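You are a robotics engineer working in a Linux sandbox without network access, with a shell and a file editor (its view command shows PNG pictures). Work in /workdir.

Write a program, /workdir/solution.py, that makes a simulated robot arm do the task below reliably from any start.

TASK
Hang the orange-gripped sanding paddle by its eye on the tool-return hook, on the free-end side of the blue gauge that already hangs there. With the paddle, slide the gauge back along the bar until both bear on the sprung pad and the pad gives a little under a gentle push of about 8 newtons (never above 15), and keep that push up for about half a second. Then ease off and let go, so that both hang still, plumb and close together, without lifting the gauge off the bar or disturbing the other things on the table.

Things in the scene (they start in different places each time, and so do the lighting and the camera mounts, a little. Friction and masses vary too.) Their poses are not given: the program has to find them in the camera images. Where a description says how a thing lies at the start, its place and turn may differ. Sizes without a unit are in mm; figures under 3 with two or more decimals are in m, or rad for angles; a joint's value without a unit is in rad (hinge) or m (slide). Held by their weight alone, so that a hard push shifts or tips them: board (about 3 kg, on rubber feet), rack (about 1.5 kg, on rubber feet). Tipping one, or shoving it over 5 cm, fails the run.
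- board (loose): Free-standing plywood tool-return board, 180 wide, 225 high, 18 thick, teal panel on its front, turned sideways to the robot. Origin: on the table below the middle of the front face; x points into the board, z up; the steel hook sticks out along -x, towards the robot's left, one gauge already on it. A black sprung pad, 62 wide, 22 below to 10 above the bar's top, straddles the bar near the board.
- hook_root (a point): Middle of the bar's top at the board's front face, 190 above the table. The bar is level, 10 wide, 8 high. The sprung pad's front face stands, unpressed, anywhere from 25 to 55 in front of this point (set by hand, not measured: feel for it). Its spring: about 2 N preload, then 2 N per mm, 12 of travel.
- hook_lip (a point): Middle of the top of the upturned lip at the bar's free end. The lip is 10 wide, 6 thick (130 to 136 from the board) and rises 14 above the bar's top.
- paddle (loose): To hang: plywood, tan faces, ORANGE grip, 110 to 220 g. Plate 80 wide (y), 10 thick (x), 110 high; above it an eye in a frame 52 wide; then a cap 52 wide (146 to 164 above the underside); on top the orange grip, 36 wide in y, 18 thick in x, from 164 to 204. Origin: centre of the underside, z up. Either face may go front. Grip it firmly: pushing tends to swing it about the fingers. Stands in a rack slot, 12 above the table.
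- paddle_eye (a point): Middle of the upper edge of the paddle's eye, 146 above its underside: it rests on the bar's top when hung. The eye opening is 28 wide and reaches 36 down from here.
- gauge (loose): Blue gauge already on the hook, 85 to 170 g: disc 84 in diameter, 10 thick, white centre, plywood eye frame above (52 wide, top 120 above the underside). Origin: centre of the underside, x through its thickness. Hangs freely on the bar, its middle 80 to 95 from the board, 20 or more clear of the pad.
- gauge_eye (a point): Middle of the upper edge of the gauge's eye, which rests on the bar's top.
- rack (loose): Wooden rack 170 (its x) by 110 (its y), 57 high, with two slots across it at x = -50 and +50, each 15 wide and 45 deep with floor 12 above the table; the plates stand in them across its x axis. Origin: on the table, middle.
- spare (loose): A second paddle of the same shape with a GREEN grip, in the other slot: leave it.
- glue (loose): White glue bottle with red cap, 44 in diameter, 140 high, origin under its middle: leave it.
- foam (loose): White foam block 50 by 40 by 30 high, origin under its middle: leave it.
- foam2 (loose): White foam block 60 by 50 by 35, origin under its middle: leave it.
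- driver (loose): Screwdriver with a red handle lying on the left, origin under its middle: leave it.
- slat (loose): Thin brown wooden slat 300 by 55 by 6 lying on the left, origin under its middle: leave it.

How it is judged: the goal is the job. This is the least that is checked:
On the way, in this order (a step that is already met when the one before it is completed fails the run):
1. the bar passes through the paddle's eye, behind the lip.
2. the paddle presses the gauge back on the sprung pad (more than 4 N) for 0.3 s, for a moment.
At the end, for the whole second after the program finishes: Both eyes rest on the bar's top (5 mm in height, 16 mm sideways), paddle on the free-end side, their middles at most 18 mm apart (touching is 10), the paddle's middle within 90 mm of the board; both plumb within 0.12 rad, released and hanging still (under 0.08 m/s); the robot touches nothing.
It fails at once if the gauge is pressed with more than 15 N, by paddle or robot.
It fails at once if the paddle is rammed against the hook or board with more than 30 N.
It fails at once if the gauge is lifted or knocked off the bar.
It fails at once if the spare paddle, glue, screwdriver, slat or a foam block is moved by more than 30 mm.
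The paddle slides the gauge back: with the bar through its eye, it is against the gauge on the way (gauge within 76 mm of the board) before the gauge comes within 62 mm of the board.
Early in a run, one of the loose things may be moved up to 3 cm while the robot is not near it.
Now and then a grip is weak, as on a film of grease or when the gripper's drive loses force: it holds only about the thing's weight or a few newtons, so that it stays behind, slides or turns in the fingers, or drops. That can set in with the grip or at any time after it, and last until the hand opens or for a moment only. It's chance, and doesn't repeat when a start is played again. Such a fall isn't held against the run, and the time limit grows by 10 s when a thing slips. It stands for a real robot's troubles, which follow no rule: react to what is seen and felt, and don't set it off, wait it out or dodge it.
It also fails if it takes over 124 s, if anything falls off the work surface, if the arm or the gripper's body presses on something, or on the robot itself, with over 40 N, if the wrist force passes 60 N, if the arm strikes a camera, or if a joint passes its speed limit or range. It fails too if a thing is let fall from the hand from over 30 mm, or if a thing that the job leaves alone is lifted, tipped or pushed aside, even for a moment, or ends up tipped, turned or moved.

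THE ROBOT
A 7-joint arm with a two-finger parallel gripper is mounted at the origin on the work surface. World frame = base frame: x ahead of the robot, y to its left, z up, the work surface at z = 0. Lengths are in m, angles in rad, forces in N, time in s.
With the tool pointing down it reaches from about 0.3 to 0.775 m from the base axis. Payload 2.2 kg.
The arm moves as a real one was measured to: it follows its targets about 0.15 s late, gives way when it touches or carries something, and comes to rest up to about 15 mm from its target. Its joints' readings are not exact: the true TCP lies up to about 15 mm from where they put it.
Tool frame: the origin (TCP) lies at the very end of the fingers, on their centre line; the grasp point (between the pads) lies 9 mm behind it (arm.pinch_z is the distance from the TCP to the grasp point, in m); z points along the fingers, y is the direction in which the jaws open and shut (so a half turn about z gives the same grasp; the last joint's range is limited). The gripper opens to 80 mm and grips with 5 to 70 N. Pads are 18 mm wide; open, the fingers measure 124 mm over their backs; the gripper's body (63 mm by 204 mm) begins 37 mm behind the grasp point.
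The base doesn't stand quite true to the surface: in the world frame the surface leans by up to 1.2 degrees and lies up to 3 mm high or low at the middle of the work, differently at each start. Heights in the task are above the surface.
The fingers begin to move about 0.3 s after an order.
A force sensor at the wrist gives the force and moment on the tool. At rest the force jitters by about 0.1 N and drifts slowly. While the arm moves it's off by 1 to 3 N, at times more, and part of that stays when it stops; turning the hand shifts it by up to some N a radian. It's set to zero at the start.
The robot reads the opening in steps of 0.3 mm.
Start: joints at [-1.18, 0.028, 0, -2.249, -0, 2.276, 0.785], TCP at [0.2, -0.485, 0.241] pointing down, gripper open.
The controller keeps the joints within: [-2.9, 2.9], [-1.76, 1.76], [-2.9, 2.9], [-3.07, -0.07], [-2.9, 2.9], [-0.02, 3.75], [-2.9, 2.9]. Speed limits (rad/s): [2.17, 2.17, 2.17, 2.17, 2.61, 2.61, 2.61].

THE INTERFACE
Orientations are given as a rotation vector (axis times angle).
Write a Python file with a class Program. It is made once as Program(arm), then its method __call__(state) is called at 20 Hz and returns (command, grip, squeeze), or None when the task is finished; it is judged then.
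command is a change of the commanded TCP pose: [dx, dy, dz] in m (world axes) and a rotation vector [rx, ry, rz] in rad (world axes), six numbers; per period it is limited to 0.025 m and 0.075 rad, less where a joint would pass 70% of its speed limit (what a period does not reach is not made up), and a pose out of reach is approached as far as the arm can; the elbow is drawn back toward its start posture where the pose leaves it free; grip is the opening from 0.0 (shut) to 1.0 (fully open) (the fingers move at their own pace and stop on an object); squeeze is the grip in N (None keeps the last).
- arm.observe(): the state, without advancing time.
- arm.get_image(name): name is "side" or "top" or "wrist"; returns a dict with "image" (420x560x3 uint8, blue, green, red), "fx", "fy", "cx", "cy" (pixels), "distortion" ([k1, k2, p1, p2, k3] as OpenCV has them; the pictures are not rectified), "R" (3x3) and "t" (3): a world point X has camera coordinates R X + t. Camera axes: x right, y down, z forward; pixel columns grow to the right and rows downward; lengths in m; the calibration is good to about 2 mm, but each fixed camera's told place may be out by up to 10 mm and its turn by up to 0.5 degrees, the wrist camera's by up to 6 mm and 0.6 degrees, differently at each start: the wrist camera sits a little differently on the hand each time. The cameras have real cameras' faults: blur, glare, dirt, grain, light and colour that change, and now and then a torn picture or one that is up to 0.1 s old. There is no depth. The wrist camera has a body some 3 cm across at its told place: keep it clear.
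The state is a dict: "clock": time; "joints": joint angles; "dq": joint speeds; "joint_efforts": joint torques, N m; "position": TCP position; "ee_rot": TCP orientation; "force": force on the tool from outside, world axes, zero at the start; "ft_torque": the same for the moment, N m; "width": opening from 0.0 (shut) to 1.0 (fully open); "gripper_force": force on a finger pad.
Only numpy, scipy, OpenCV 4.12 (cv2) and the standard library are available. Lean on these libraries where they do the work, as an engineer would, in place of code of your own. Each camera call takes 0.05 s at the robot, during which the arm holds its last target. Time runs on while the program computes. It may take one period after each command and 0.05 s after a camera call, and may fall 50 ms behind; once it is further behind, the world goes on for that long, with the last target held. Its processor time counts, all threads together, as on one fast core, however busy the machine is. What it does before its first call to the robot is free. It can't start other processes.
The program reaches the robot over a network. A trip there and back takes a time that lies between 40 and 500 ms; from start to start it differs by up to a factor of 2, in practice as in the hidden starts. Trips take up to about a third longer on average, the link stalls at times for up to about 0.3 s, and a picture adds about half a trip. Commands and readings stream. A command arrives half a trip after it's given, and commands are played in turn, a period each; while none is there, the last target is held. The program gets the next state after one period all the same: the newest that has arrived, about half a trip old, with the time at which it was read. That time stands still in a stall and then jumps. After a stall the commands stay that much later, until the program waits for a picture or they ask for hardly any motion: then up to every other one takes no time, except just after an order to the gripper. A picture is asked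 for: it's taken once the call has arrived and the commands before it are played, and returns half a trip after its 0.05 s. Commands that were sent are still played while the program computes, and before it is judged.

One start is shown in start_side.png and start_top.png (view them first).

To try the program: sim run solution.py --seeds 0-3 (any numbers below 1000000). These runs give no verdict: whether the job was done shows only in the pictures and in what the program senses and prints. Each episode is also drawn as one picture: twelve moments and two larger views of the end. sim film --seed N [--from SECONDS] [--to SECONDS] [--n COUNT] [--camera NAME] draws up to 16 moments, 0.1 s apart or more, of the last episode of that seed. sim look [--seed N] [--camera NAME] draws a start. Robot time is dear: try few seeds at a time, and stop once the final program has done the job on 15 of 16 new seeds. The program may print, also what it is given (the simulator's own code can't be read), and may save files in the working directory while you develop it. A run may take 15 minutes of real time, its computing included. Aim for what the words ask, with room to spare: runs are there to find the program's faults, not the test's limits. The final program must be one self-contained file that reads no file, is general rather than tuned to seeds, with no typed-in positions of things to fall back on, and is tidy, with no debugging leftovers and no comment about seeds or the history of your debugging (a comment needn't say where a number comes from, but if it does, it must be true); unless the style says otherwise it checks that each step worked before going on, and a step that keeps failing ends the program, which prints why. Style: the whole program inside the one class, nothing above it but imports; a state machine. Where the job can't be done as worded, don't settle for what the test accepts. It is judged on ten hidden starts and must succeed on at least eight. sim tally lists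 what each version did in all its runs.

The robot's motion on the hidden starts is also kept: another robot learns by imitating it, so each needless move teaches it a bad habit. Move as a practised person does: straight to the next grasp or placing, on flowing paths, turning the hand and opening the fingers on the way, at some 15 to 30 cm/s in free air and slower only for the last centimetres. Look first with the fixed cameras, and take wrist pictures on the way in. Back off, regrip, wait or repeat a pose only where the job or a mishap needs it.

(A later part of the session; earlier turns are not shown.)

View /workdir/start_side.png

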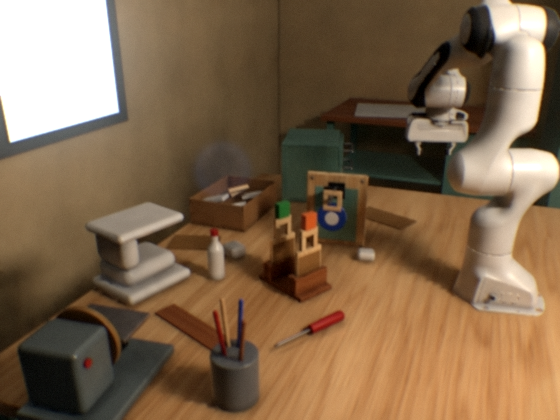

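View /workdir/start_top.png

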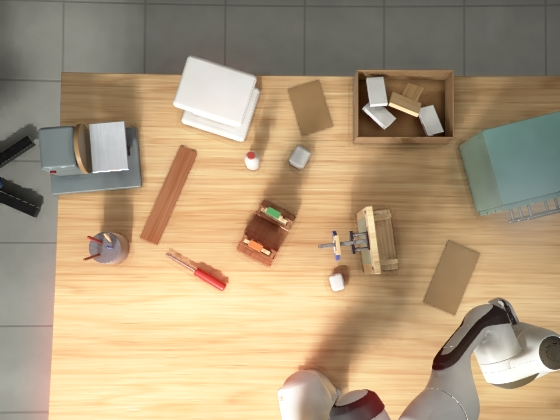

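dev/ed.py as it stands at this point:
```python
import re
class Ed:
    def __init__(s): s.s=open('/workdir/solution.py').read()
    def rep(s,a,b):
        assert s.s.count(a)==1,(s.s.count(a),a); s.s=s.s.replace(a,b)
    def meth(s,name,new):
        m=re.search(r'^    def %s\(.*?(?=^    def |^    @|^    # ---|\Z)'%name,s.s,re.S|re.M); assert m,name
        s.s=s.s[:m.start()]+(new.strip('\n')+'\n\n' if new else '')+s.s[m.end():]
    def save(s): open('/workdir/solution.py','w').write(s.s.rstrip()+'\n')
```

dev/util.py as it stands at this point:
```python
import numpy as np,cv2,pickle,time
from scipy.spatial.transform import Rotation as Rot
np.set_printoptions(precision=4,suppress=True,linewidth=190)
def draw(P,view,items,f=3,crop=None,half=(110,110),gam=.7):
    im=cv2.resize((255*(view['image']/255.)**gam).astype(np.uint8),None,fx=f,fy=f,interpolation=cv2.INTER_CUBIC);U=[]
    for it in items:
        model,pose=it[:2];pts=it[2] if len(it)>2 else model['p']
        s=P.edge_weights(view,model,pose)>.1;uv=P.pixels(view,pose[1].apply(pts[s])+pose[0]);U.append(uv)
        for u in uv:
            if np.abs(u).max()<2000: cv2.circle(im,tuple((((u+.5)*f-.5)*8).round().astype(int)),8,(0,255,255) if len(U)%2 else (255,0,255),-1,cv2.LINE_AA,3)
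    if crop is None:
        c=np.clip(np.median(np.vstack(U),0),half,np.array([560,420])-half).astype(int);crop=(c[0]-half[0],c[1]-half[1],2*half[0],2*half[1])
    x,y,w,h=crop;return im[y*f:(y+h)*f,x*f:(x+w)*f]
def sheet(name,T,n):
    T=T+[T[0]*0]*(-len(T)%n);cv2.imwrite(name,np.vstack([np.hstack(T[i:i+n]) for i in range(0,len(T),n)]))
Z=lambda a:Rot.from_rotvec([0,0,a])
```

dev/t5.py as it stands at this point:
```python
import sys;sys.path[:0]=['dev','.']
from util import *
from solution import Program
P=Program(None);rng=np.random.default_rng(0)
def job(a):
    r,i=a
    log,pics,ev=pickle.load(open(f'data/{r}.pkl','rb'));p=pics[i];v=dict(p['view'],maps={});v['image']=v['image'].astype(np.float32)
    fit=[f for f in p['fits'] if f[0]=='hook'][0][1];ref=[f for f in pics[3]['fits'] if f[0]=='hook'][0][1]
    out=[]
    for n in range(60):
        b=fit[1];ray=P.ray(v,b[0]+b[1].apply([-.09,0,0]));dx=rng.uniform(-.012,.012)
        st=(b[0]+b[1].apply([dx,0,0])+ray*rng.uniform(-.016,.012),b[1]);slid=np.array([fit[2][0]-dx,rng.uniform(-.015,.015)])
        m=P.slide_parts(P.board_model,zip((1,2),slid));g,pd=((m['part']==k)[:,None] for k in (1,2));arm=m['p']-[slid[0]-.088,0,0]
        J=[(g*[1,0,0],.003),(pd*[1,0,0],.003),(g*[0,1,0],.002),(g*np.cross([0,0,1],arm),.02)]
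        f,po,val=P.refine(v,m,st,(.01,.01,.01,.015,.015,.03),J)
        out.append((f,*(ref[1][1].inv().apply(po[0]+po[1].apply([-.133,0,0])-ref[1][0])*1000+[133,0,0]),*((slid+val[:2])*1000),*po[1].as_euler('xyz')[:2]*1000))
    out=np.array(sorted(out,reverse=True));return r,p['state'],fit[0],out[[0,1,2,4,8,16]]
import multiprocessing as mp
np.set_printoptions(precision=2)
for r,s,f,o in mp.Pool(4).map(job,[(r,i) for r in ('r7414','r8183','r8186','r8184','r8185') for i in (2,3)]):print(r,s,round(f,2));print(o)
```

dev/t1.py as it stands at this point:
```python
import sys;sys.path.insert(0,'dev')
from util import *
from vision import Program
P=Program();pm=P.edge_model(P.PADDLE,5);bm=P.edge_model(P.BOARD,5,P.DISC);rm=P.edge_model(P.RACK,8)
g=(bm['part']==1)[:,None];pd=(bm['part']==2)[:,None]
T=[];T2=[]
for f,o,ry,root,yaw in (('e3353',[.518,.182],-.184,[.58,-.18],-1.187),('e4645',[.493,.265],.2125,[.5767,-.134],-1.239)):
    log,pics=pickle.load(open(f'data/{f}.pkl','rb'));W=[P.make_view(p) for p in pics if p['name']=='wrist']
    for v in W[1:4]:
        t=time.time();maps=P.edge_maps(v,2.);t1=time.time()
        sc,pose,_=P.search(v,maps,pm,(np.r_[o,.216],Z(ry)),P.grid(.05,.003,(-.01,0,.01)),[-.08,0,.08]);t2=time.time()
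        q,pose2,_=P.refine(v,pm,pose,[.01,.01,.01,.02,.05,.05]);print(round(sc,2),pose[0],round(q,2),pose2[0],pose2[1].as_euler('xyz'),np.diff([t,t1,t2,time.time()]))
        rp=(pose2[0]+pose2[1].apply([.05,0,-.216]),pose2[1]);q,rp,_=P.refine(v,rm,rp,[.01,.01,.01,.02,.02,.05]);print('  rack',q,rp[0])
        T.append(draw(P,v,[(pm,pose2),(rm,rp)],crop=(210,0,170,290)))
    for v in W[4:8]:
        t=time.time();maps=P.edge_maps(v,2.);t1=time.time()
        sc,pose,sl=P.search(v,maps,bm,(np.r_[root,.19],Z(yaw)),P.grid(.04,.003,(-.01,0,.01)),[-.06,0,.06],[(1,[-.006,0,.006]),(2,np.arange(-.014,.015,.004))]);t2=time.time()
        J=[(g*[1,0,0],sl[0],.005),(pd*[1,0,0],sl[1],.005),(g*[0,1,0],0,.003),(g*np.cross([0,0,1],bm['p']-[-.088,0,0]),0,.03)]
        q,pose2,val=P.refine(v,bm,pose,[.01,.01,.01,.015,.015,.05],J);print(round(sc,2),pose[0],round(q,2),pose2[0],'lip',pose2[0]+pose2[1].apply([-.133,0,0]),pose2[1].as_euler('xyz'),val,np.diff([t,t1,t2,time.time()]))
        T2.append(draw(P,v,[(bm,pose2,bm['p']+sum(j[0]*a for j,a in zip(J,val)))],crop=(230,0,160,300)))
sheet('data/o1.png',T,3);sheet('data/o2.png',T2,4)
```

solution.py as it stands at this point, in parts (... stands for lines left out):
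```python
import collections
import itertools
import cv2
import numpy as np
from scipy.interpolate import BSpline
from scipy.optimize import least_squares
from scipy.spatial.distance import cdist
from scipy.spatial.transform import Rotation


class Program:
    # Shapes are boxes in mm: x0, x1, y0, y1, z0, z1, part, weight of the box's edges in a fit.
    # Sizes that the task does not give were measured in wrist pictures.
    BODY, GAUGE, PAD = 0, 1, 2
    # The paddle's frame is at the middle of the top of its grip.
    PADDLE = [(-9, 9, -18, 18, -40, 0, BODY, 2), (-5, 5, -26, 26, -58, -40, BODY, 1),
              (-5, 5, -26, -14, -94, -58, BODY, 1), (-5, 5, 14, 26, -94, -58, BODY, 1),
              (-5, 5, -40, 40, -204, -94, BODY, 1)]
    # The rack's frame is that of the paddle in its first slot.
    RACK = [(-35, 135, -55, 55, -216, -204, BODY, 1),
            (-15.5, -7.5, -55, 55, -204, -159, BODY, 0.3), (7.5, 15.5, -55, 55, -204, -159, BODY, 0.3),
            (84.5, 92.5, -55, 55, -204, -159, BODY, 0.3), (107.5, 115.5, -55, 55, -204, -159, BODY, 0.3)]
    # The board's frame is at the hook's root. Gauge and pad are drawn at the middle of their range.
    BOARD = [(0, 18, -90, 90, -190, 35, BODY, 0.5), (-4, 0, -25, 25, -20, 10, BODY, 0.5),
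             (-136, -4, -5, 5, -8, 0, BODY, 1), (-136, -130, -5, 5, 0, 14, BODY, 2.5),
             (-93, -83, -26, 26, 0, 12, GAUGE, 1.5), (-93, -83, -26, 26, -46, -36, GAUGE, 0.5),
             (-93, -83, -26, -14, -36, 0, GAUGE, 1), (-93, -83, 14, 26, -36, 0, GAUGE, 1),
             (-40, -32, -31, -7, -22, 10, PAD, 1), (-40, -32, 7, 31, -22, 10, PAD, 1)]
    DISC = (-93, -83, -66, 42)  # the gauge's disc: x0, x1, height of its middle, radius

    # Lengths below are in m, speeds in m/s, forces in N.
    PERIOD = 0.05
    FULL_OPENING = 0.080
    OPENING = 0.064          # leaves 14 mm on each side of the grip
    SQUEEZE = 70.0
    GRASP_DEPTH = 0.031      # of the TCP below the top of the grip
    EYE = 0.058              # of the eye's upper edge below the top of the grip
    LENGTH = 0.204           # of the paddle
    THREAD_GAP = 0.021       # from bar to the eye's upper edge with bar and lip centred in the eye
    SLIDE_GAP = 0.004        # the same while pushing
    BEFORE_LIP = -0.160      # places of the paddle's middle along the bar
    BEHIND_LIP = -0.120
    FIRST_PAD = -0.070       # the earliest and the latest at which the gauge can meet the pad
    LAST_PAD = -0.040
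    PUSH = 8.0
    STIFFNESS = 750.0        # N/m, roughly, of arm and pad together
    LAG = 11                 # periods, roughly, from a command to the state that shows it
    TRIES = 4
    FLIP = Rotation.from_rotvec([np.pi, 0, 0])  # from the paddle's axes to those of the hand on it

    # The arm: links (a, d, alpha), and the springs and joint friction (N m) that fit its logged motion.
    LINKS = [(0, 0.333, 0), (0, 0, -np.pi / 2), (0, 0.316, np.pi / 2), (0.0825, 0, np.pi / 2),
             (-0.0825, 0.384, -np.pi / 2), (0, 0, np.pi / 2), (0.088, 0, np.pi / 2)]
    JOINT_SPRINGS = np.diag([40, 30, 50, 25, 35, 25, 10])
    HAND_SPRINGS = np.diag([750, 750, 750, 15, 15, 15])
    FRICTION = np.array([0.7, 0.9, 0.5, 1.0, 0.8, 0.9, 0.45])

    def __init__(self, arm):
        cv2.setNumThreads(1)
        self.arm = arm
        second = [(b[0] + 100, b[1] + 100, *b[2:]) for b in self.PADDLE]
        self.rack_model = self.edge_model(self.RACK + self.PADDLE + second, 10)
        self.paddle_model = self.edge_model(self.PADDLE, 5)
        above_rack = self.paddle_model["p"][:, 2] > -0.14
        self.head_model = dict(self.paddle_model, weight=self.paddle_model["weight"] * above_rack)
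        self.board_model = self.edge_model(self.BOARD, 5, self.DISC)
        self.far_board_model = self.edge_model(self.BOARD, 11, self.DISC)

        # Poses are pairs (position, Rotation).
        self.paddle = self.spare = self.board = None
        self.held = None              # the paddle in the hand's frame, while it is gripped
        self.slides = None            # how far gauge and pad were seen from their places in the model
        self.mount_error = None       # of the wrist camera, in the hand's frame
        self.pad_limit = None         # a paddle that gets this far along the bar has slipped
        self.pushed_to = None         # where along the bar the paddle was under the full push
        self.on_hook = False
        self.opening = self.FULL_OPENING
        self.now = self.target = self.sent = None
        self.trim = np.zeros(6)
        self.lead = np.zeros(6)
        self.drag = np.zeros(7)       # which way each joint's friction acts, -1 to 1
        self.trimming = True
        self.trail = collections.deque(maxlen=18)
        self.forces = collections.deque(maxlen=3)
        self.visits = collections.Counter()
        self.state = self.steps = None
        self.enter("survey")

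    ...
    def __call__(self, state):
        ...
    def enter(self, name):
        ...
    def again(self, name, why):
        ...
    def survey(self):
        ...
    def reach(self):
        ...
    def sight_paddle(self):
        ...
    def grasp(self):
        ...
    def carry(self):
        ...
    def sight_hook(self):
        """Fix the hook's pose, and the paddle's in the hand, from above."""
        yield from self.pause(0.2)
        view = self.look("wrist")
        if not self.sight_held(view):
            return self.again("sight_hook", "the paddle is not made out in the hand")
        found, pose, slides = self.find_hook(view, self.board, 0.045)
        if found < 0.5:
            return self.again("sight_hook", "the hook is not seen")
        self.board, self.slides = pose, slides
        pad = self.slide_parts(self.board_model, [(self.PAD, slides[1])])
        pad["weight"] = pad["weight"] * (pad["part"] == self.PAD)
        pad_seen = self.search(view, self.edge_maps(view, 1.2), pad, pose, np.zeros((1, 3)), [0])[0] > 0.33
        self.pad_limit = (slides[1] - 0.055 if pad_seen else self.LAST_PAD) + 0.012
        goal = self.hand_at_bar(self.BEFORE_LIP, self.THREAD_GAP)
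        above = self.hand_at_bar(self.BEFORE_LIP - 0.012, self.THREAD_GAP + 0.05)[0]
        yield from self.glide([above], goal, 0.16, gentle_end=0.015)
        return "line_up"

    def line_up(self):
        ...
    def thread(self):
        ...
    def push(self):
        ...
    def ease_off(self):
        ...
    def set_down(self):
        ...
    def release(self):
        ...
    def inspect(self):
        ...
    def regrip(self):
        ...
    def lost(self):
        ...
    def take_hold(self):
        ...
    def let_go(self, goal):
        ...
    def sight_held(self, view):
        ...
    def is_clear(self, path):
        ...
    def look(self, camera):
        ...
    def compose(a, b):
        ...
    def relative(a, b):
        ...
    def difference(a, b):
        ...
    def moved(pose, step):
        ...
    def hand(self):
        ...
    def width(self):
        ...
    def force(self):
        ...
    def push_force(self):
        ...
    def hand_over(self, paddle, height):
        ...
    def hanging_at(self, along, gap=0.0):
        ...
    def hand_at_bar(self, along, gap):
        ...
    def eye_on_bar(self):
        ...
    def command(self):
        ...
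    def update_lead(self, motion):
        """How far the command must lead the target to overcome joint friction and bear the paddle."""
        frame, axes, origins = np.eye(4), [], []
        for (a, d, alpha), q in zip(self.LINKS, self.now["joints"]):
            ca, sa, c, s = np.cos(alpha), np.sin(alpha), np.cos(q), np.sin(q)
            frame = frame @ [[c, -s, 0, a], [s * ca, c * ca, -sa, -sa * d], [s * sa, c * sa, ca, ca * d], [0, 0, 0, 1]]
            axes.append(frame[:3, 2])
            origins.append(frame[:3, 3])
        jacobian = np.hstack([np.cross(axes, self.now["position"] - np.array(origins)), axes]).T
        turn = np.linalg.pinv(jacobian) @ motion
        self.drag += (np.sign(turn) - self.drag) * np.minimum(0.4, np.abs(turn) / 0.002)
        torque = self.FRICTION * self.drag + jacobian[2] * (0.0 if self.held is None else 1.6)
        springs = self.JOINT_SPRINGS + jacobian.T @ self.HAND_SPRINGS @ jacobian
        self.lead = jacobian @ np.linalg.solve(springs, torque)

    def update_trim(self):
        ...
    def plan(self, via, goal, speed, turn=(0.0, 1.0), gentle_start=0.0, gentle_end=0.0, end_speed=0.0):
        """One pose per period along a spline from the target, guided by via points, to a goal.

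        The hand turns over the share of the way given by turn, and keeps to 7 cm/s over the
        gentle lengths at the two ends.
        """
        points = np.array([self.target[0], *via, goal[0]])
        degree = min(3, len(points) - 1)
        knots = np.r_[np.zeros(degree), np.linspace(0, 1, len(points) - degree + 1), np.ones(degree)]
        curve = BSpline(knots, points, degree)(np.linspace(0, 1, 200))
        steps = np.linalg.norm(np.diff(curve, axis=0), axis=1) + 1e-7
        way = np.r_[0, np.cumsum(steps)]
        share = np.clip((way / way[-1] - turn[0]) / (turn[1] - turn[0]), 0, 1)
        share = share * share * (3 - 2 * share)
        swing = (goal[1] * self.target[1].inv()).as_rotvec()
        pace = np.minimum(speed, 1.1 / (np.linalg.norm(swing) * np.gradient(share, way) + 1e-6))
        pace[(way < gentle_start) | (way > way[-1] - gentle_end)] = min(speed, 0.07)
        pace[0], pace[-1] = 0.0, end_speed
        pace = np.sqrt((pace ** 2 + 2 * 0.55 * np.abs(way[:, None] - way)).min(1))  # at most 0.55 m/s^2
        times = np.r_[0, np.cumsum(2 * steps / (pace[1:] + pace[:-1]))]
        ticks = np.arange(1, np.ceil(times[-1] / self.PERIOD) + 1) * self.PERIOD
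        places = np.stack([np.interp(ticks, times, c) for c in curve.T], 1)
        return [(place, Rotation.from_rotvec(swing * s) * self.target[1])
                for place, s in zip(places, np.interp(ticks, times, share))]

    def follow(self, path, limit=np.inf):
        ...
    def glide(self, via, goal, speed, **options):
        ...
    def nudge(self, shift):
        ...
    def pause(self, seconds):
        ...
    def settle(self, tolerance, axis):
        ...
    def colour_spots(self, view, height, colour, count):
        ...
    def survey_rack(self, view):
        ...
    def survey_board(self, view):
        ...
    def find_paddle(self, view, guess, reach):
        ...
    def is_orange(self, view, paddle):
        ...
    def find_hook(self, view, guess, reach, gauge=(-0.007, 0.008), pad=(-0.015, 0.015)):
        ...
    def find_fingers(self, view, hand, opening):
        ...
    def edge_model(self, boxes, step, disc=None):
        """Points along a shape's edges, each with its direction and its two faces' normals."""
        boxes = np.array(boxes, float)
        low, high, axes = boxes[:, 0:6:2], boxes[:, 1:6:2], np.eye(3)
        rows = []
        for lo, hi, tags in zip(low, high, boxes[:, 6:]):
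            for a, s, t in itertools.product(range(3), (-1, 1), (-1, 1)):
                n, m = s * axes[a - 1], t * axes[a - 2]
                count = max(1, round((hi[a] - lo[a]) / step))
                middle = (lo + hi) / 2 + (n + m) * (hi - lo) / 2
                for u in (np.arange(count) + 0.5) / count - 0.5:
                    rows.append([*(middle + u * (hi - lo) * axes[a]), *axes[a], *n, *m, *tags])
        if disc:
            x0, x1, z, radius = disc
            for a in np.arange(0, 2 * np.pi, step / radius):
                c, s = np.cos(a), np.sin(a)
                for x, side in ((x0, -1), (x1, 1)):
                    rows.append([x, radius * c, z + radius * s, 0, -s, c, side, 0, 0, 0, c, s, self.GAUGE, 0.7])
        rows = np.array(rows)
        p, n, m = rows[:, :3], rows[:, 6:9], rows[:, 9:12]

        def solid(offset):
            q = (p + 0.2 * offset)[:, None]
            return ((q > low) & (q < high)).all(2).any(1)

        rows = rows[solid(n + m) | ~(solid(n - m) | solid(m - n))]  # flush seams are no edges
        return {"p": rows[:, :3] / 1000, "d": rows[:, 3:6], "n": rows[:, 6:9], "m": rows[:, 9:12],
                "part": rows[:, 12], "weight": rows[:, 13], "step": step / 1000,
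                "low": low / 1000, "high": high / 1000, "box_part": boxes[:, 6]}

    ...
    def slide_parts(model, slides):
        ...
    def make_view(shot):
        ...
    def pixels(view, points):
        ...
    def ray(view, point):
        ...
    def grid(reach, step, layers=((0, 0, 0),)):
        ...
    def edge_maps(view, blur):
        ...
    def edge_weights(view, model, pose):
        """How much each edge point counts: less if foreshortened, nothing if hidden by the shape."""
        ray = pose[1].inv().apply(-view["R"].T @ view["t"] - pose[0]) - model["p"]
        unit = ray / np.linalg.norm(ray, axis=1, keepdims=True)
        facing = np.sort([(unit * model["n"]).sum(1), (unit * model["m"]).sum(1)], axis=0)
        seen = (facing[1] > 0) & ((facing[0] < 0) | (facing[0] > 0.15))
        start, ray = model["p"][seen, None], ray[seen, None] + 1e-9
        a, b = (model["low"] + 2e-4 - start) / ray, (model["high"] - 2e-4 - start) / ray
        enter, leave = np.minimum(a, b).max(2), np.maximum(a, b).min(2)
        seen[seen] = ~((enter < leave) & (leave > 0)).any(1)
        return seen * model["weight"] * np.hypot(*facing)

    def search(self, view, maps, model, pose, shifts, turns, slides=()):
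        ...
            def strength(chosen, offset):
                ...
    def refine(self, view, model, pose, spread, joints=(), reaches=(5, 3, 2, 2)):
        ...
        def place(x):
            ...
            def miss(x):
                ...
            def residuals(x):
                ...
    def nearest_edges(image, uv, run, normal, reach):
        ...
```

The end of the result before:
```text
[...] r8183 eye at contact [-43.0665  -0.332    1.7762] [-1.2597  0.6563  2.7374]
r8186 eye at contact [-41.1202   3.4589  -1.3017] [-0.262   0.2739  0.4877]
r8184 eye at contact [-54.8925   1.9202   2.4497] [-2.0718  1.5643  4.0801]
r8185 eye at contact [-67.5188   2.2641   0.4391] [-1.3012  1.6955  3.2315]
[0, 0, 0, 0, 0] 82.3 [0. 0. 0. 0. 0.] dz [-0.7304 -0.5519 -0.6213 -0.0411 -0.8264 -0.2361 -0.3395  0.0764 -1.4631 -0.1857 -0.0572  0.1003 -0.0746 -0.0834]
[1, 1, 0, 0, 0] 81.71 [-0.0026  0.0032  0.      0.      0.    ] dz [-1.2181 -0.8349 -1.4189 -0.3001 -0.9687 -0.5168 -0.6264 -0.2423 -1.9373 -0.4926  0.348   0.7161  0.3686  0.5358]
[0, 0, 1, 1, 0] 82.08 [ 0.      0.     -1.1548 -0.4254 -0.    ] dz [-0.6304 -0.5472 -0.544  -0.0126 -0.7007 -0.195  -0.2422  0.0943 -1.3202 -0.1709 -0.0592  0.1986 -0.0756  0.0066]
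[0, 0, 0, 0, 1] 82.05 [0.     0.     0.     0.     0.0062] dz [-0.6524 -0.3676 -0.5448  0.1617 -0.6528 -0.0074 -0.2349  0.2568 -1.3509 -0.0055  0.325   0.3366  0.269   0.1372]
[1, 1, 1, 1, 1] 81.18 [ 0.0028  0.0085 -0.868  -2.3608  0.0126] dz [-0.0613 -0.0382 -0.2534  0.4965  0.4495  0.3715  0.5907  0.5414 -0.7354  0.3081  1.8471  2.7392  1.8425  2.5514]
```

```bash
cd /workdir; python3 - <<'E'
import sys;sys.path.insert(0,'dev')
from ed import Ed
e=Ed()
e.rep("BODY, GAUGE, PAD = 0, 1, 2","BODY, GAUGE, PAD, PANEL = 0, 1, 2, 3")
e.rep("(0, 18, -90, 90, -190, 35, BODY, 0.5)","(0, 18, -90, 90, -190, 35, PANEL, 0.5)")
e.rep("0, 12, GAUGE, 1.5), (-93, -83, -26, 26, -46, -36,","0, 13, GAUGE, 1.5), (-93, -83, -26, 26, -45, -36,")
e.rep("(-93, -83, -66, 42)","(-93, -83, -65, 42)")
e.rep("STIFFNESS = 750.0 ","STIFFNESS = 550.0 ")
e.rep("np.diag([750, 750, 750, 15, 15, 15])","np.diag([700, 700, 700, 11, 11, 11])")
e.rep("[0.7, 0.9, 0.5, 1.0, 0.8, 0.9, 0.45]","[0.3, 0.8, 0.3, 0.8, 0.7, 0.9, 0.4]")
e.rep("(0.0 if self.held is None else 1.6)","(2.0 if self.held is None else 3.2)")
e.rep("to overcome joint friction and bear the paddle","to overcome joint friction and weight")
e.rep("1.1 / (np.linalg.norm(swing)","1.3 / (np.linalg.norm(swing)")
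e.rep("        self.pad_limit = None         # a paddle that gets this far along the bar has slipped\n","")
a=e.s.index("        pad = self.slide_parts(self.board_model");b=e.s.index("        goal = self.hand_at_bar(self.BEFORE_LIP, self.THREAD_GAP)\n        above")
e.s=e.s[:a]+e.s[b:]
e.rep("yield from self.pause(0.2)\n","yield from self.pause(0.3)\n")
e.meth("find_hook",'''
    def find_hook(self, view, guess, reach):
        """The board's pose near a guess in a wrist picture: (share of edges found, pose).

        With no reach, the guess is taken to be good to a few millimetres.
        """
        model, pose = self.board_model, guess
        middle = np.array([-0.09, 0, 0])
        ray = self.ray(view, guess[0] + guess[1].apply(middle))

        def slides(step):  # a slide of the panel stands for a tilt, as only its foot is in view
            return [(part, np.arange(-span, span + step / 2, step))
                    for part, span in ((self.GAUGE, 0.008), (self.PAD, 0.016), (self.PANEL, 0.008))]

        if reach:
            shifts = self.grid(reach, 0.004, np.outer([-0.012, 0, 0.012], ray))
            pose = self.search(view, self.edge_maps(view, 2.2), self.far_board_model, pose, shifts,
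                               (-0.06, 0, 0.06), slides(0.004))[1]
        along, depth = (0.015, 0.016) if reach else (0.006, 0.008)
        level = self.grid(along, 0.0015)
        level = pose[1].apply(level[np.abs(level[:, 1]) < 0.004])
        maps = self.edge_maps(view, 1.2)
        pose = (pose[0], self.search(view, maps, model, pose, level, np.arange(-0.04, 0.041, 0.02), slides(0.004))[1][1])
        tries = [self.search(view, maps, model, pose, level + d * ray, [0], slides(0.002))
                 for d in np.arange(-depth, depth + 0.001, 0.004)]
        fits = []
        for _, start, (gauge, pad, foot) in sorted(tries, key=lambda t: -t[0])[:4]:
            tilt = Rotation.from_rotvec([0, -foot / 0.19, 0])
            start = self.compose(start, (middle - tilt.apply(middle), tilt))
            placed = self.slide_parts(model, ((self.GAUGE, gauge), (self.PAD, pad)))
            on_gauge, on_pad = ((placed["part"] == part)[:, None] for part in (self.GAUGE, self.PAD))
            twist = np.cross([0, 0, 1], placed["p"] - [gauge - 0.088, 0, 0])
            joints = [(on_gauge * [1, 0, 0], 0.003), (on_gauge * [0, 1, 0], 0.002), (on_gauge * twist, 0.02),
                      (on_pad * [1, 0, 0], 0.003)]
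            found, fit, values = self.refine(view, placed, start, (0.01, 0.01, 0.01, 0.015, 0.015, 0.03), joints)
            fits.append((found, fit, np.array([gauge, pad]) + values[[0, 3]]))
        return max(fits, key=lambda f: f[0])
''')
e.save()
E
cat > dev/t7.py <<'E'
import sys;sys.path[:0]=['dev','.']
from util import *
from solution import Program
P=Program(None);T=[]
def V(p):
    v=dict(p['view'],maps={});v['image']=v['image'].astype(np.float32);return v
def job(r):
    log,pics,ev=pickle.load(open(f'data/{r}.pkl','rb'));out=[r];T=[]
    f=[f for f in pics[2]['fits'] if f[0]=='paddle'][0];st=pics[2]['st'];held=P.relative((st['position'],Rot.from_rotvec(st['ee_rot'])),f[1][1])
    L=[l for l in log if l['state']=='release'][3];st=L['st'];po=P.compose((st['position'],Rot.from_rotvec(st['ee_rot'])),held);eye=po[0]+po[1].apply([0,0,-.058])
    ref=L['board'];zt=ref[1].inv().apply(eye-ref[0])[2];rng=np.random.default_rng(1)
    lip=lambda p:(ref[1].inv().apply(p[0]+p[1].apply([-.133,0,0])-ref[0])+[.133,0,-zt])*1000
    for n in range(3):
        g=pics[2]['board'];g=(g[0]+rng.uniform(-1,1,3)*[.015,.015,.005],Z(rng.uniform(-.04,.04))*g[1])
        t=time.time();a=P.find_hook(V(pics[2]),g,.045);t1=time.time();b=P.find_hook(V(pics[3]),a[1],0)
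        out.append(f'{a[0]:.2f} {lip(a[1]).round(1)} {(a[2]*1000).round()} {a[1][1].as_euler("xyz").round(3)} | {b[0]:.2f} {lip(b[1]).round(1)} {(b[2]*1000).round()} {b[1][1].as_euler("xyz").round(3)} t {t1-t:.2f} {time.time()-t1:.2f}')
    for i,x in((2,a),(3,b)):T.append(draw(P,V(pics[i]),[(P.slide_parts(P.board_model,zip((1,2),x[2])),x[1])],f=2,crop=(200,0,190,280)))
    for cut in (-.14,-.06,-.041):
        P.head_model=dict(P.paddle_model,weight=P.paddle_model['weight']*(P.paddle_model['p'][:,2]>cut))
        q,po=P.find_paddle(V(pics[4]),pics[4]['paddle'],.04);pl,ro=P.relative(a[1],po);out.append(f'  cut {cut} {q:.2f} {((pl+ro.apply([0,0,-.058])-a[1][1].inv().apply(eye-a[1][0]))*1000).round(1)} {ro.as_rotvec().round(3)}')
    return out,T
import multiprocessing as mp
for o,t in mp.Pool(4).map(job,sys.argv[1:]):print('\n'.join(o));T+=t
sheet('data/o1.png',T,min(len(T),5))
E
OMP_NUM_THREADS=1 python3 dev/t7.py r7414 r8183 r8186 r8184 r8185
```

View /workdir/data/o1.png

```text
r7414
0.76 [ 3.7 -1.3 -6.2] [-4. -3.] [ 0.008 -0.016 -1.241] | 0.70 [ -2.   -1.  -10.9] [-2.  2.] [ 0.031 -0.015 -1.231] t 0.63 0.56
0.76 [ 3.7 -1.3 -6.3] [-4. -3.] [ 0.008 -0.016 -1.241] | 0.69 [ -2.   -1.  -10.9] [-2.  2.] [ 0.031 -0.015 -1.231] t 0.35 0.21
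0.84 [ 4.7 -0.2 -0.5] [-5. -6.] [ 0.018 -0.031 -1.233] | 0.69 [ -1.9  -0.9 -10.6] [-2.  2.] [ 0.036 -0.014 -1.231] t 0.38 0.23
  cut -0.14 0.63 [-6.6 -3.5 -4.5] [ 0.001  0.065 -0.002]
  cut -0.06 0.82 [-2.2 -3.2 -3.1] [-0.005  0.009  0.009]
  cut -0.041 0.82 [-2.1 -3.2 -3.2] [-0.006  0.006  0.01 ]
r8183
0.67 [ 2.5 -2.8 -3.5] [7. 3.] [-0.001 -0.028 -1.134] | 0.63 [-0.2 -0.1 -2.3] [7. 3.] [-0.036 -0.011 -1.132] t 0.71 0.23
0.66 [ 6.8 -3.1 -8.1] [3. 1.] [-0.009 -0.014 -1.135] | 0.65 [3.6 0.8 2.9] [ 3. -2.] [-0.024 -0.007 -1.129] t 0.65 0.40
0.67 [ 6.8 -3.1 -8.2] [3. 1.] [-0.009 -0.014 -1.136] | 0.65 [3.5 0.8 2.9] [ 3. -2.] [-0.024 -0.008 -1.129] t 0.65 0.65
  cut -0.14 0.62 [-0.4 -4.4 -5. ] [-0.019 -0.011  0.023]
  cut -0.06 0.80 [-0.6 -3.5 -5.6] [ 0.004 -0.016  0.007]
  cut -0.041 0.82 [-0.6 -3.8 -5.4] [-0.002 -0.012  0.013]
r8186
0.74 [ 0.7 -4.5 -7. ] [6. 2.] [-0.016 -0.046 -1.133] | 0.69 [0.6 0.1 2.4] [ 3. -3.] [-0.022 -0.026 -1.132] t 0.90 0.48
0.75 [ 0.9 -4.3 -6. ] [5. 8.] [-0.017 -0.044 -1.135] | 0.68 [0.7 0.1 2.5] [ 3. -3.] [-0.022 -0.026 -1.132] t 0.94 0.49
0.83 [ 4.  -3.7 -2.8] [ 2. 16.] [-0.02  -0.026 -1.135] | 0.72 [-0.7 -0.2 -0.1] [ 4. -2.] [-0.018 -0.033 -1.132] t 0.70 0.37
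  cut -0.14 0.65 [ 3.  -2.7 -2.5] [ 0.002 -0.056 -0.005]
  cut -0.06 0.81 [ 0.6 -2.5 -3.8] [ 0.011 -0.027 -0.012]
  cut -0.041 0.86 [-0.  -2.3 -4.6] [ 0.019 -0.023 -0.014]
r8184
0.70 [ -1.   -0.8 -13.4] [ 4. -1.] [ 0.012 -0.043 -1.454] | 0.66 [-1.6  0.8  1.5] [1. 2.] [-0.009 -0.007 -1.446] t 0.44 0.24
0.70 [ -1.1  -0.9 -13.6] [ 4. -1.] [ 0.012 -0.044 -1.454] | 0.66 [-1.7  0.8  1.4] [1. 2.] [-0.009 -0.008 -1.446] t 0.34 0.32
0.69 [ -1.1  -0.9 -13.8] [ 4. -1.] [ 0.012 -0.044 -1.454] | 0.66 [-1.7  0.8  1.5] [1. 2.] [-0.009 -0.007 -1.446] t 0.78 0.37
  cut -0.14 0.63 [ 1.4 -0.6 -3.5] [-0.01  -0.002 -0.008]
  cut -0.06 0.88 [-0.4 -0.7 -3.6] [-0.012  0.029 -0.008]
  cut -0.041 0.92 [-0.7 -0.7 -3.5] [-0.011  0.034 -0.006]
r8185
0.81 [ 3.4 -2.1 -0.3] [ -5. -13.] [-0.003 -0.035 -1.51 ] | 0.68 [-2.9 -1.1 -5.5] [-2. -6.] [-0.014 -0.    -1.51 ] t 0.53 0.33
0.81 [ 3.4 -2.1 -0.1] [ -5. -13.] [-0.003 -0.035 -1.51 ] | 0.68 [-2.8 -1.1 -5.4] [-2. -6.] [-0.014 -0.001 -1.511] t 0.65 0.22
0.81 [ 3.2 -2.1 -0.3] [ -4. -12.] [-0.003 -0.036 -1.51 ] | 0.65 [-1.9 -0.7 -4. ] [-3. -8.] [-0.017 -0.01  -1.511] t 0.36 0.23
  cut -0.14 0.64 [-0.6 -2.7 -5. ] [-0.013 -0.025 -0.006]
  cut -0.06 0.81 [-0.7 -2.8 -2.4] [-0.024  0.012  0.015]
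  cut -0.041 0.86 [-0.7 -2.7 -1.9] [-0.023  0.018  0.012]
```

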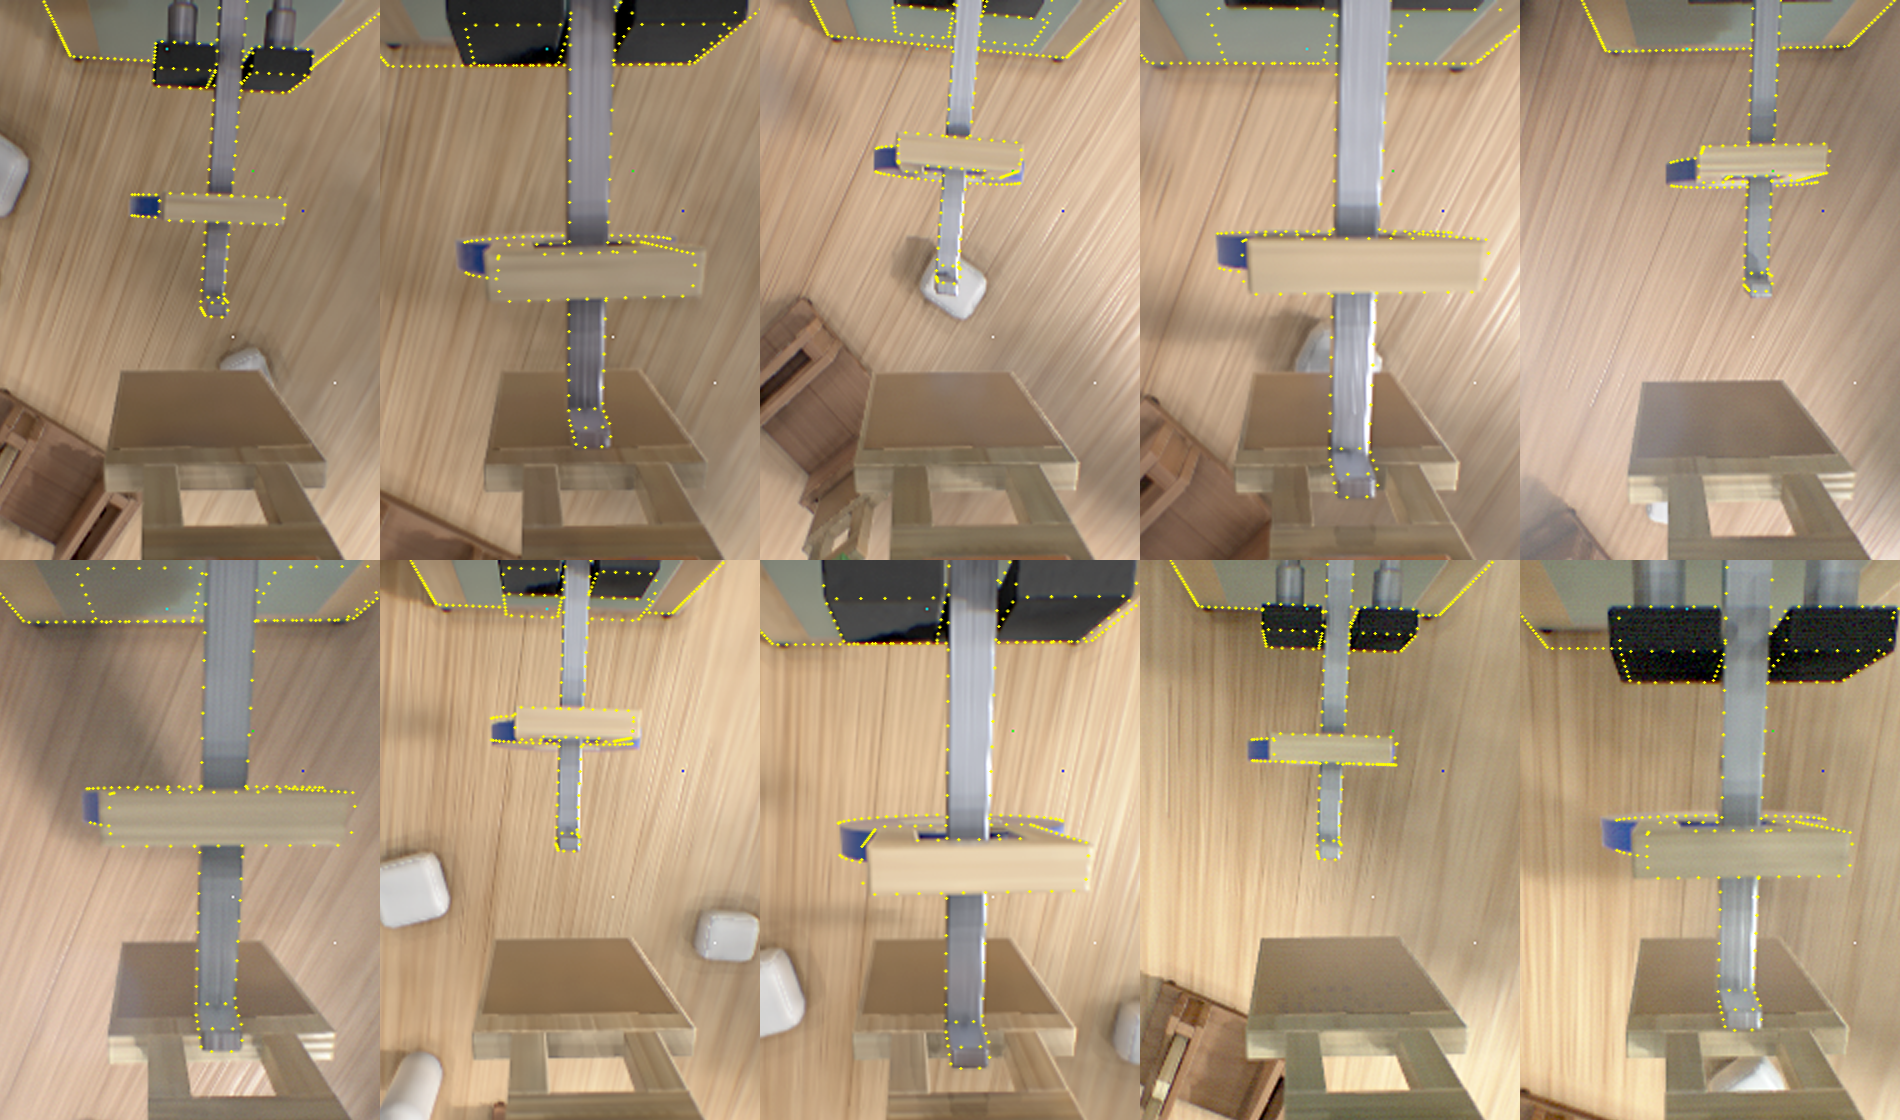

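```bash
cd /workdir; python3 - <<'E'
import sys;sys.path.insert(0,'dev')
from ed import Ed
e=Ed()
a=e.s.index("    # Shapes are boxes");b=e.s.index("    # Lengths below")
e.s=e.s[:a]+'''    # Shapes are boxes in mm: x0, x1, y0, y1, z0, z1, part, and how much the edges along x, y and z
    # count in a fit. Sizes that the task does not give were measured in wrist pictures.
    BODY, GAUGE, PAD, PANEL = range(4)
    # The paddle's frame is at the middle of the top of its grip.
    PADDLE = [(-9, 9, -18, 18, -40, 0, BODY, 2, 2, 2),
              (-5, 5, -26, 26, -58, -40, BODY, 1, 1, 1),
              (-5, 5, -26, -14, -94, -58, BODY, 1, 1, 1),
              (-5, 5, 14, 26, -94, -58, BODY, 1, 1, 1),
              (-5, 5, -40, 40, -204, -94, BODY, 1, 1, 1)]
    # The rack's frame is that of the paddle in its first slot.
    RACK = [(-35, 135, -55, 55, -216, -204, BODY, 1, 1, 1),
            (-15.5, -7.5, -55, 55, -204, -159, BODY, 0.3, 0.3, 0.3),
            (7.5, 15.5, -55, 55, -204, -159, BODY, 0.3, 0.3, 0.3),
            (84.5, 92.5, -55, 55, -204, -159, BODY, 0.3, 0.3, 0.3),
            (107.5, 115.5, -55, 55, -204, -159, BODY, 0.3, 0.3, 0.3)]
    # The board's frame is at the hook's root. Gauge and pad are drawn at the middle of their range.
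    # The short ends of lip, gauge and pad count most, as they alone tell length and distance.
    BOARD = [(0, 18, -90, 90, -190, 35, PANEL, 0.5, 0.4, 0.4),
             (-4, 0, -25, 25, -20, 10, BODY, 0.5, 0.5, 0.5),
             (-136, -4, -5, 5, -8, 0, BODY, 0.7, 1, 1),
             (-136, -130, -5, 5, 0, 14, BODY, 2, 4, 1),
             (-93, -83, -26, 26, 0, 13, GAUGE, 5, 0.8, 1),
             (-93, -83, -26, 26, -45, -36, GAUGE, 0.5, 0.3, 0.5),
             (-93, -83, -26, -14, -36, 0, GAUGE, 0.5, 0.5, 1),
             (-93, -83, 14, 26, -36, 0, GAUGE, 0.5, 0.5, 1),
             (-40, -32, -31, -7, -22, 10, PAD, 1.5, 0.7, 0.7),
             (-40, -32, 7, 31, -22, 10, PAD, 1.5, 0.7, 0.7)]
    DISC = (-93, -83, -65, 42)  # the gauge's disc: x0, x1, height of its middle, radius

'''+e.s[b:]
e.rep("for lo, hi, tags in zip(low, high, boxes[:, 6:]):","for lo, hi, part, weights in zip(low, high, boxes[:, 6], boxes[:, 7:]):")
e.rep("*axes[a], *n, *m, *tags])","*axes[a], *n, *m, part, weights[a]])")
e.rep('''            for a in np.arange(0, 2 * np.pi, step / radius):
                c, s = np.cos(a), np.sin(a)
                for x, side in ((x0, -1), (x1, 1)):
                    rows.append([x, radius * c, z + radius * s, 0, -s, c, side, 0, 0, 0, c, s, self.GAUGE, 0.7])
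''','''            angles = np.linspace(0, 2 * np.pi, round(2 * np.pi * radius / step) + 1)
            radials = np.c_[np.zeros_like(angles), np.cos(angles), np.sin(angles)]
            for n, m in zip(radials, radials[1:]):
                rim, tangent = [0, 0, z] + radius * (n + m) / np.linalg.norm(n + m), np.cross(axes[0], n)
                for x, side in ((x0, -1), (x1, 1)):
                    rows.append([*(rim + x * axes[0]), *tangent, *(side * axes[0]), *n, self.GAUGE, 0.5])
                    rows.append([*(rim + (x - side * 2.5) * axes[0]), *axes[0], *n, *m, self.GAUGE, 4])
''')
e.rep("        seen = (facing[1] > 0) & ((facing[0] < 0) | (facing[0] > 0.15))\n","        crease = (facing[0] > 0.15) & ((model[\"n\"] * model[\"m\"]).sum(1) < 0.5)\n        seen = crease | ((facing[1] > 0) & (facing[0] < 0))\n")
e.rep("np.hypot(*facing)","np.linalg.norm(np.cross(unit, model[\"d\"]), axis=1)")
e.rep("sorted(tries, key=lambda t: -t[0])[:4]:","tries:")
e.rep("along, depth = (0.015, 0.016) if reach else (0.006, 0.008)","along, depth = (0.015, 0.020) if reach else (0.009, 0.016)")
e.rep("            fits.append((found, fit, np.array([gauge, pad]) + values[[0, 3]]))\n","            fits.append((found, fit, np.array([gauge, pad]) + values[[0, 3]]))\n        self.dbg=(tries,fits)\n")
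e.save()
t=open('dev/t7.py').read()
t=t.replace("t1=time.time();b=","t1=time.time();d1=P.dbg;b=").replace("    for i,x in","    for d in (d1,P.dbg):out.append('   '+' '.join('%.0f:%.2f>%.0f,%.0f:%.2f'%(lip(t[1])[2],t[0],lip(f[1])[0],lip(f[1])[2],f[0]) for t,f in zip(*d)))\n    for i,x in").replace("(-.14,-.06,-.041)","()")
open('dev/t7.py','w').write(t)
E
OMP_NUM_THREADS=1 python3 dev/t7.py r7414 r8183 r8186 r8184 r8185
```

View /workdir/data/o1.png

```text
r7414
0.82 [ 5.  -0.   0.9] [-5. -6.] [ 0.018 -0.028 -1.233] | 0.67 [3.9 1.5 3.6] [-6. -6.] [ 0.014  0.011 -1.233] t 2.54 0.92
0.81 [ 5.  -0.   1.1] [-5. -7.] [ 0.018 -0.026 -1.233] | 0.67 [3.9 1.5 3.6] [-6. -6.] [ 0.014  0.012 -1.233] t 0.96 1.29
0.83 [ 4.8 -0.1  0.3] [-5. -6.] [ 0.02  -0.03  -1.233] | 0.68 [3.9 1.5 3.6] [-6. -6.] [ 0.014  0.011 -1.233] t 1.99 1.56
   20:0.31>0,4:0.72 16:0.36>5,1:0.82 12:0.38>5,1:0.82 8:0.40>5,0:0.82 5:0.41>5,0:0.83 1:0.40>5,0:0.83 -3:0.40>5,-0:0.83 -7:0.40>5,-1:0.83 -11:0.38>5,-1:0.83 -15:0.37>3,-7:0.73 -19:0.38>3,-8:0.73
   16:0.23>-3,11:0.57 12:0.26>-3,11:0.56 8:0.29>-1,4:0.61 4:0.33>-1,3:0.62 0:0.37>4,4:0.68 -4:0.35>4,4:0.65 -8:0.34>4,3:0.63 -12:0.34>-2,-10:0.63 -16:0.34>-3,-13:0.61
r8183
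0.73 [ 2.6 -2.5 -2.3] [6. 3.] [-0.013 -0.025 -1.137] | 0.66 [ 0.1  0.  -2. ] [7. 3.] [-0.017 -0.009 -1.138] t 1.99 0.82
0.72 [ 2.6 -2.7 -2.5] [6. 3.] [-0.012 -0.025 -1.135] | 0.66 [ 0.  0. -2.] [7. 3.] [-0.017 -0.01  -1.138] t 1.06 0.80
0.72 [ 2.6 -2.6 -2.4] [6. 3.] [-0.013 -0.025 -1.136] | 0.66 [ 0.1  0.  -2. ] [7. 3.] [-0.017 -0.01  -1.138] t 1.52 0.78
   27:0.28>4,9:0.62 23:0.29>3,-1:0.71 19:0.31>3,-1:0.71 15:0.32>3,0:0.69 11:0.34>3,-2:0.72 7:0.36>3,-0:0.70 3:0.35>3,-2:0.72 -1:0.37>3,-2:0.68 -5:0.38>3,-3:0.66 -9:0.36>2,-7:0.70 -13:0.36>2,-7:0.70
   13:0.22>7,10:0.52 10:0.25>5,9:0.61 6:0.29>2,2:0.55 2:0.31>0,-2:0.66 -2:0.32>-0,-2:0.59 -6:0.33>-1,-4:0.61 -10:0.29>3,-9:0.52 -14:0.26>5,-4:0.61 -18:0.26>0,-14:0.39
r8186
0.78 [ 1.9 -3.2  0.6] [4. 2.] [-0.021 -0.032 -1.135] | 0.70 [ 0.  -0.1  1.3] [ 3. -2.] [-0.028 -0.028 -1.131] t 2.77 1.36
0.79 [ 2.  -3.1  1.1] [ 4. -0.] [-0.023 -0.031 -1.134] | 0.70 [ 0.  -0.1  1.3] [ 3. -2.] [-0.028 -0.028 -1.131] t 1.81 1.37
0.78 [ 1.9 -3.2  0.5] [ 4. -0.] [-0.021 -0.032 -1.135] | 0.70 [ 0.  -0.1  1.3] [ 3. -2.] [-0.028 -0.028 -1.131] t 1.94 0.64
   16:0.33>2,1:0.77 12:0.33>2,1:0.77 8:0.34>2,0:0.78 4:0.36>2,1:0.77 0:0.36>2,-1:0.76 -4:0.38>1,-3:0.74 -8:0.36>1,-5:0.74 -12:0.37>4,-1:0.75 -16:0.34>1,-7:0.75 -20:0.34>4,-4:0.71 -24:0.33>4,-3:0.72
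   16:0.22>-1,18:0.48 12:0.25>4,9:0.62 8:0.29>3,7:0.61 4:0.28>1,4:0.66 0:0.26>0,1:0.70 -4:0.27>-3,-4:0.52 -7:0.28>-4,-7:0.55 -11:0.27>-8,-13:0.51 -15:0.26>-4,-15:0.49
r8184
0.73 [0.4 0.  0.1] [ 1. -6.] [ 0.002 -0.019 -1.454] | 0.69 [-2.   0.6  0.9] [1. 3.] [ 0.002 -0.009 -1.445] t 2.50 1.24
0.73 [0.5 0.1 0.6] [ 1. -6.] [ 0.001 -0.017 -1.454] | 0.69 [-1.9  0.6  0.9] [1. 3.] [ 0.002 -0.009 -1.445] t 2.11 0.59
0.73 [0.5 0.1 0.6] [ 1. -6.] [ 0.001 -0.018 -1.454] | 0.69 [-1.9  0.6  0.9] [1. 3.] [ 0.002 -0.009 -1.445] t 0.95 1.47
   17:0.35>1,1:0.73 13:0.35>-5,-1:0.67 9:0.37>1,1:0.73 5:0.38>-7,-1:0.67 1:0.40>-2,-1:0.70 -3:0.41>0,-0:0.71 -7:0.43>0,-0:0.71 -11:0.41>-1,-10:0.73 -15:0.40>-3,-10:0.72 -19:0.39>-4,-14:0.65 -23:0.37>-2,-17:0.64
   16:0.27>1,17:0.54 12:0.28>-1,12:0.58 8:0.29>-4,8:0.59 4:0.34>-8,-0:0.60 1:0.37>-9,-1:0.58 -3:0.36>-2,1:0.69 -7:0.36>-4,-2:0.64 -11:0.37>-4,-3:0.64 -15:0.34>-10,-13:0.52
r8185
0.83 [ 3.6 -2.1  0.8] [ -5. -13.] [-0.004 -0.033 -1.51 ] | 0.64 [0.8 0.5 1.6] [ -4. -13.] [-0.003 -0.034 -1.505] t 0.77 0.52
0.83 [ 3.6 -2.   0.8] [ -5. -13.] [-0.004 -0.033 -1.51 ] | 0.63 [ 1.3 -1.4 -7.1] [ -7. -10.] [-0.012  0.002 -1.509] t 0.74 0.79
0.83 [ 3.6 -2.   0.8] [ -5. -13.] [-0.004 -0.033 -1.51 ] | 0.64 [0.8 0.5 1.6] [ -4. -13.] [-0.003 -0.034 -1.505] t 0.80 0.55
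   19:0.33>-2,1:0.73 15:0.35>4,1:0.80 11:0.38>4,1:0.79 7:0.40>4,1:0.80 4:0.40>4,1:0.83 -0:0.40>4,1:0.83 -4:0.37>4,1:0.83 -8:0.38>3,4:0.71 -12:0.38>1,4:0.68 -16:0.37>3,4:0.71 -20:0.36>-0,-21:0.61
   16:0.27>-5,14:0.51 13:0.28>-2,9:0.57 9:0.29>-2,8:0.54 5:0.33>1,2:0.64 1:0.33>1,2:0.61 -3:0.32>6,2:0.58 -7:0.30>-2,-4:0.57 -11:0.30>-2,-4:0.55 -15:0.29>1,-7:0.64
```

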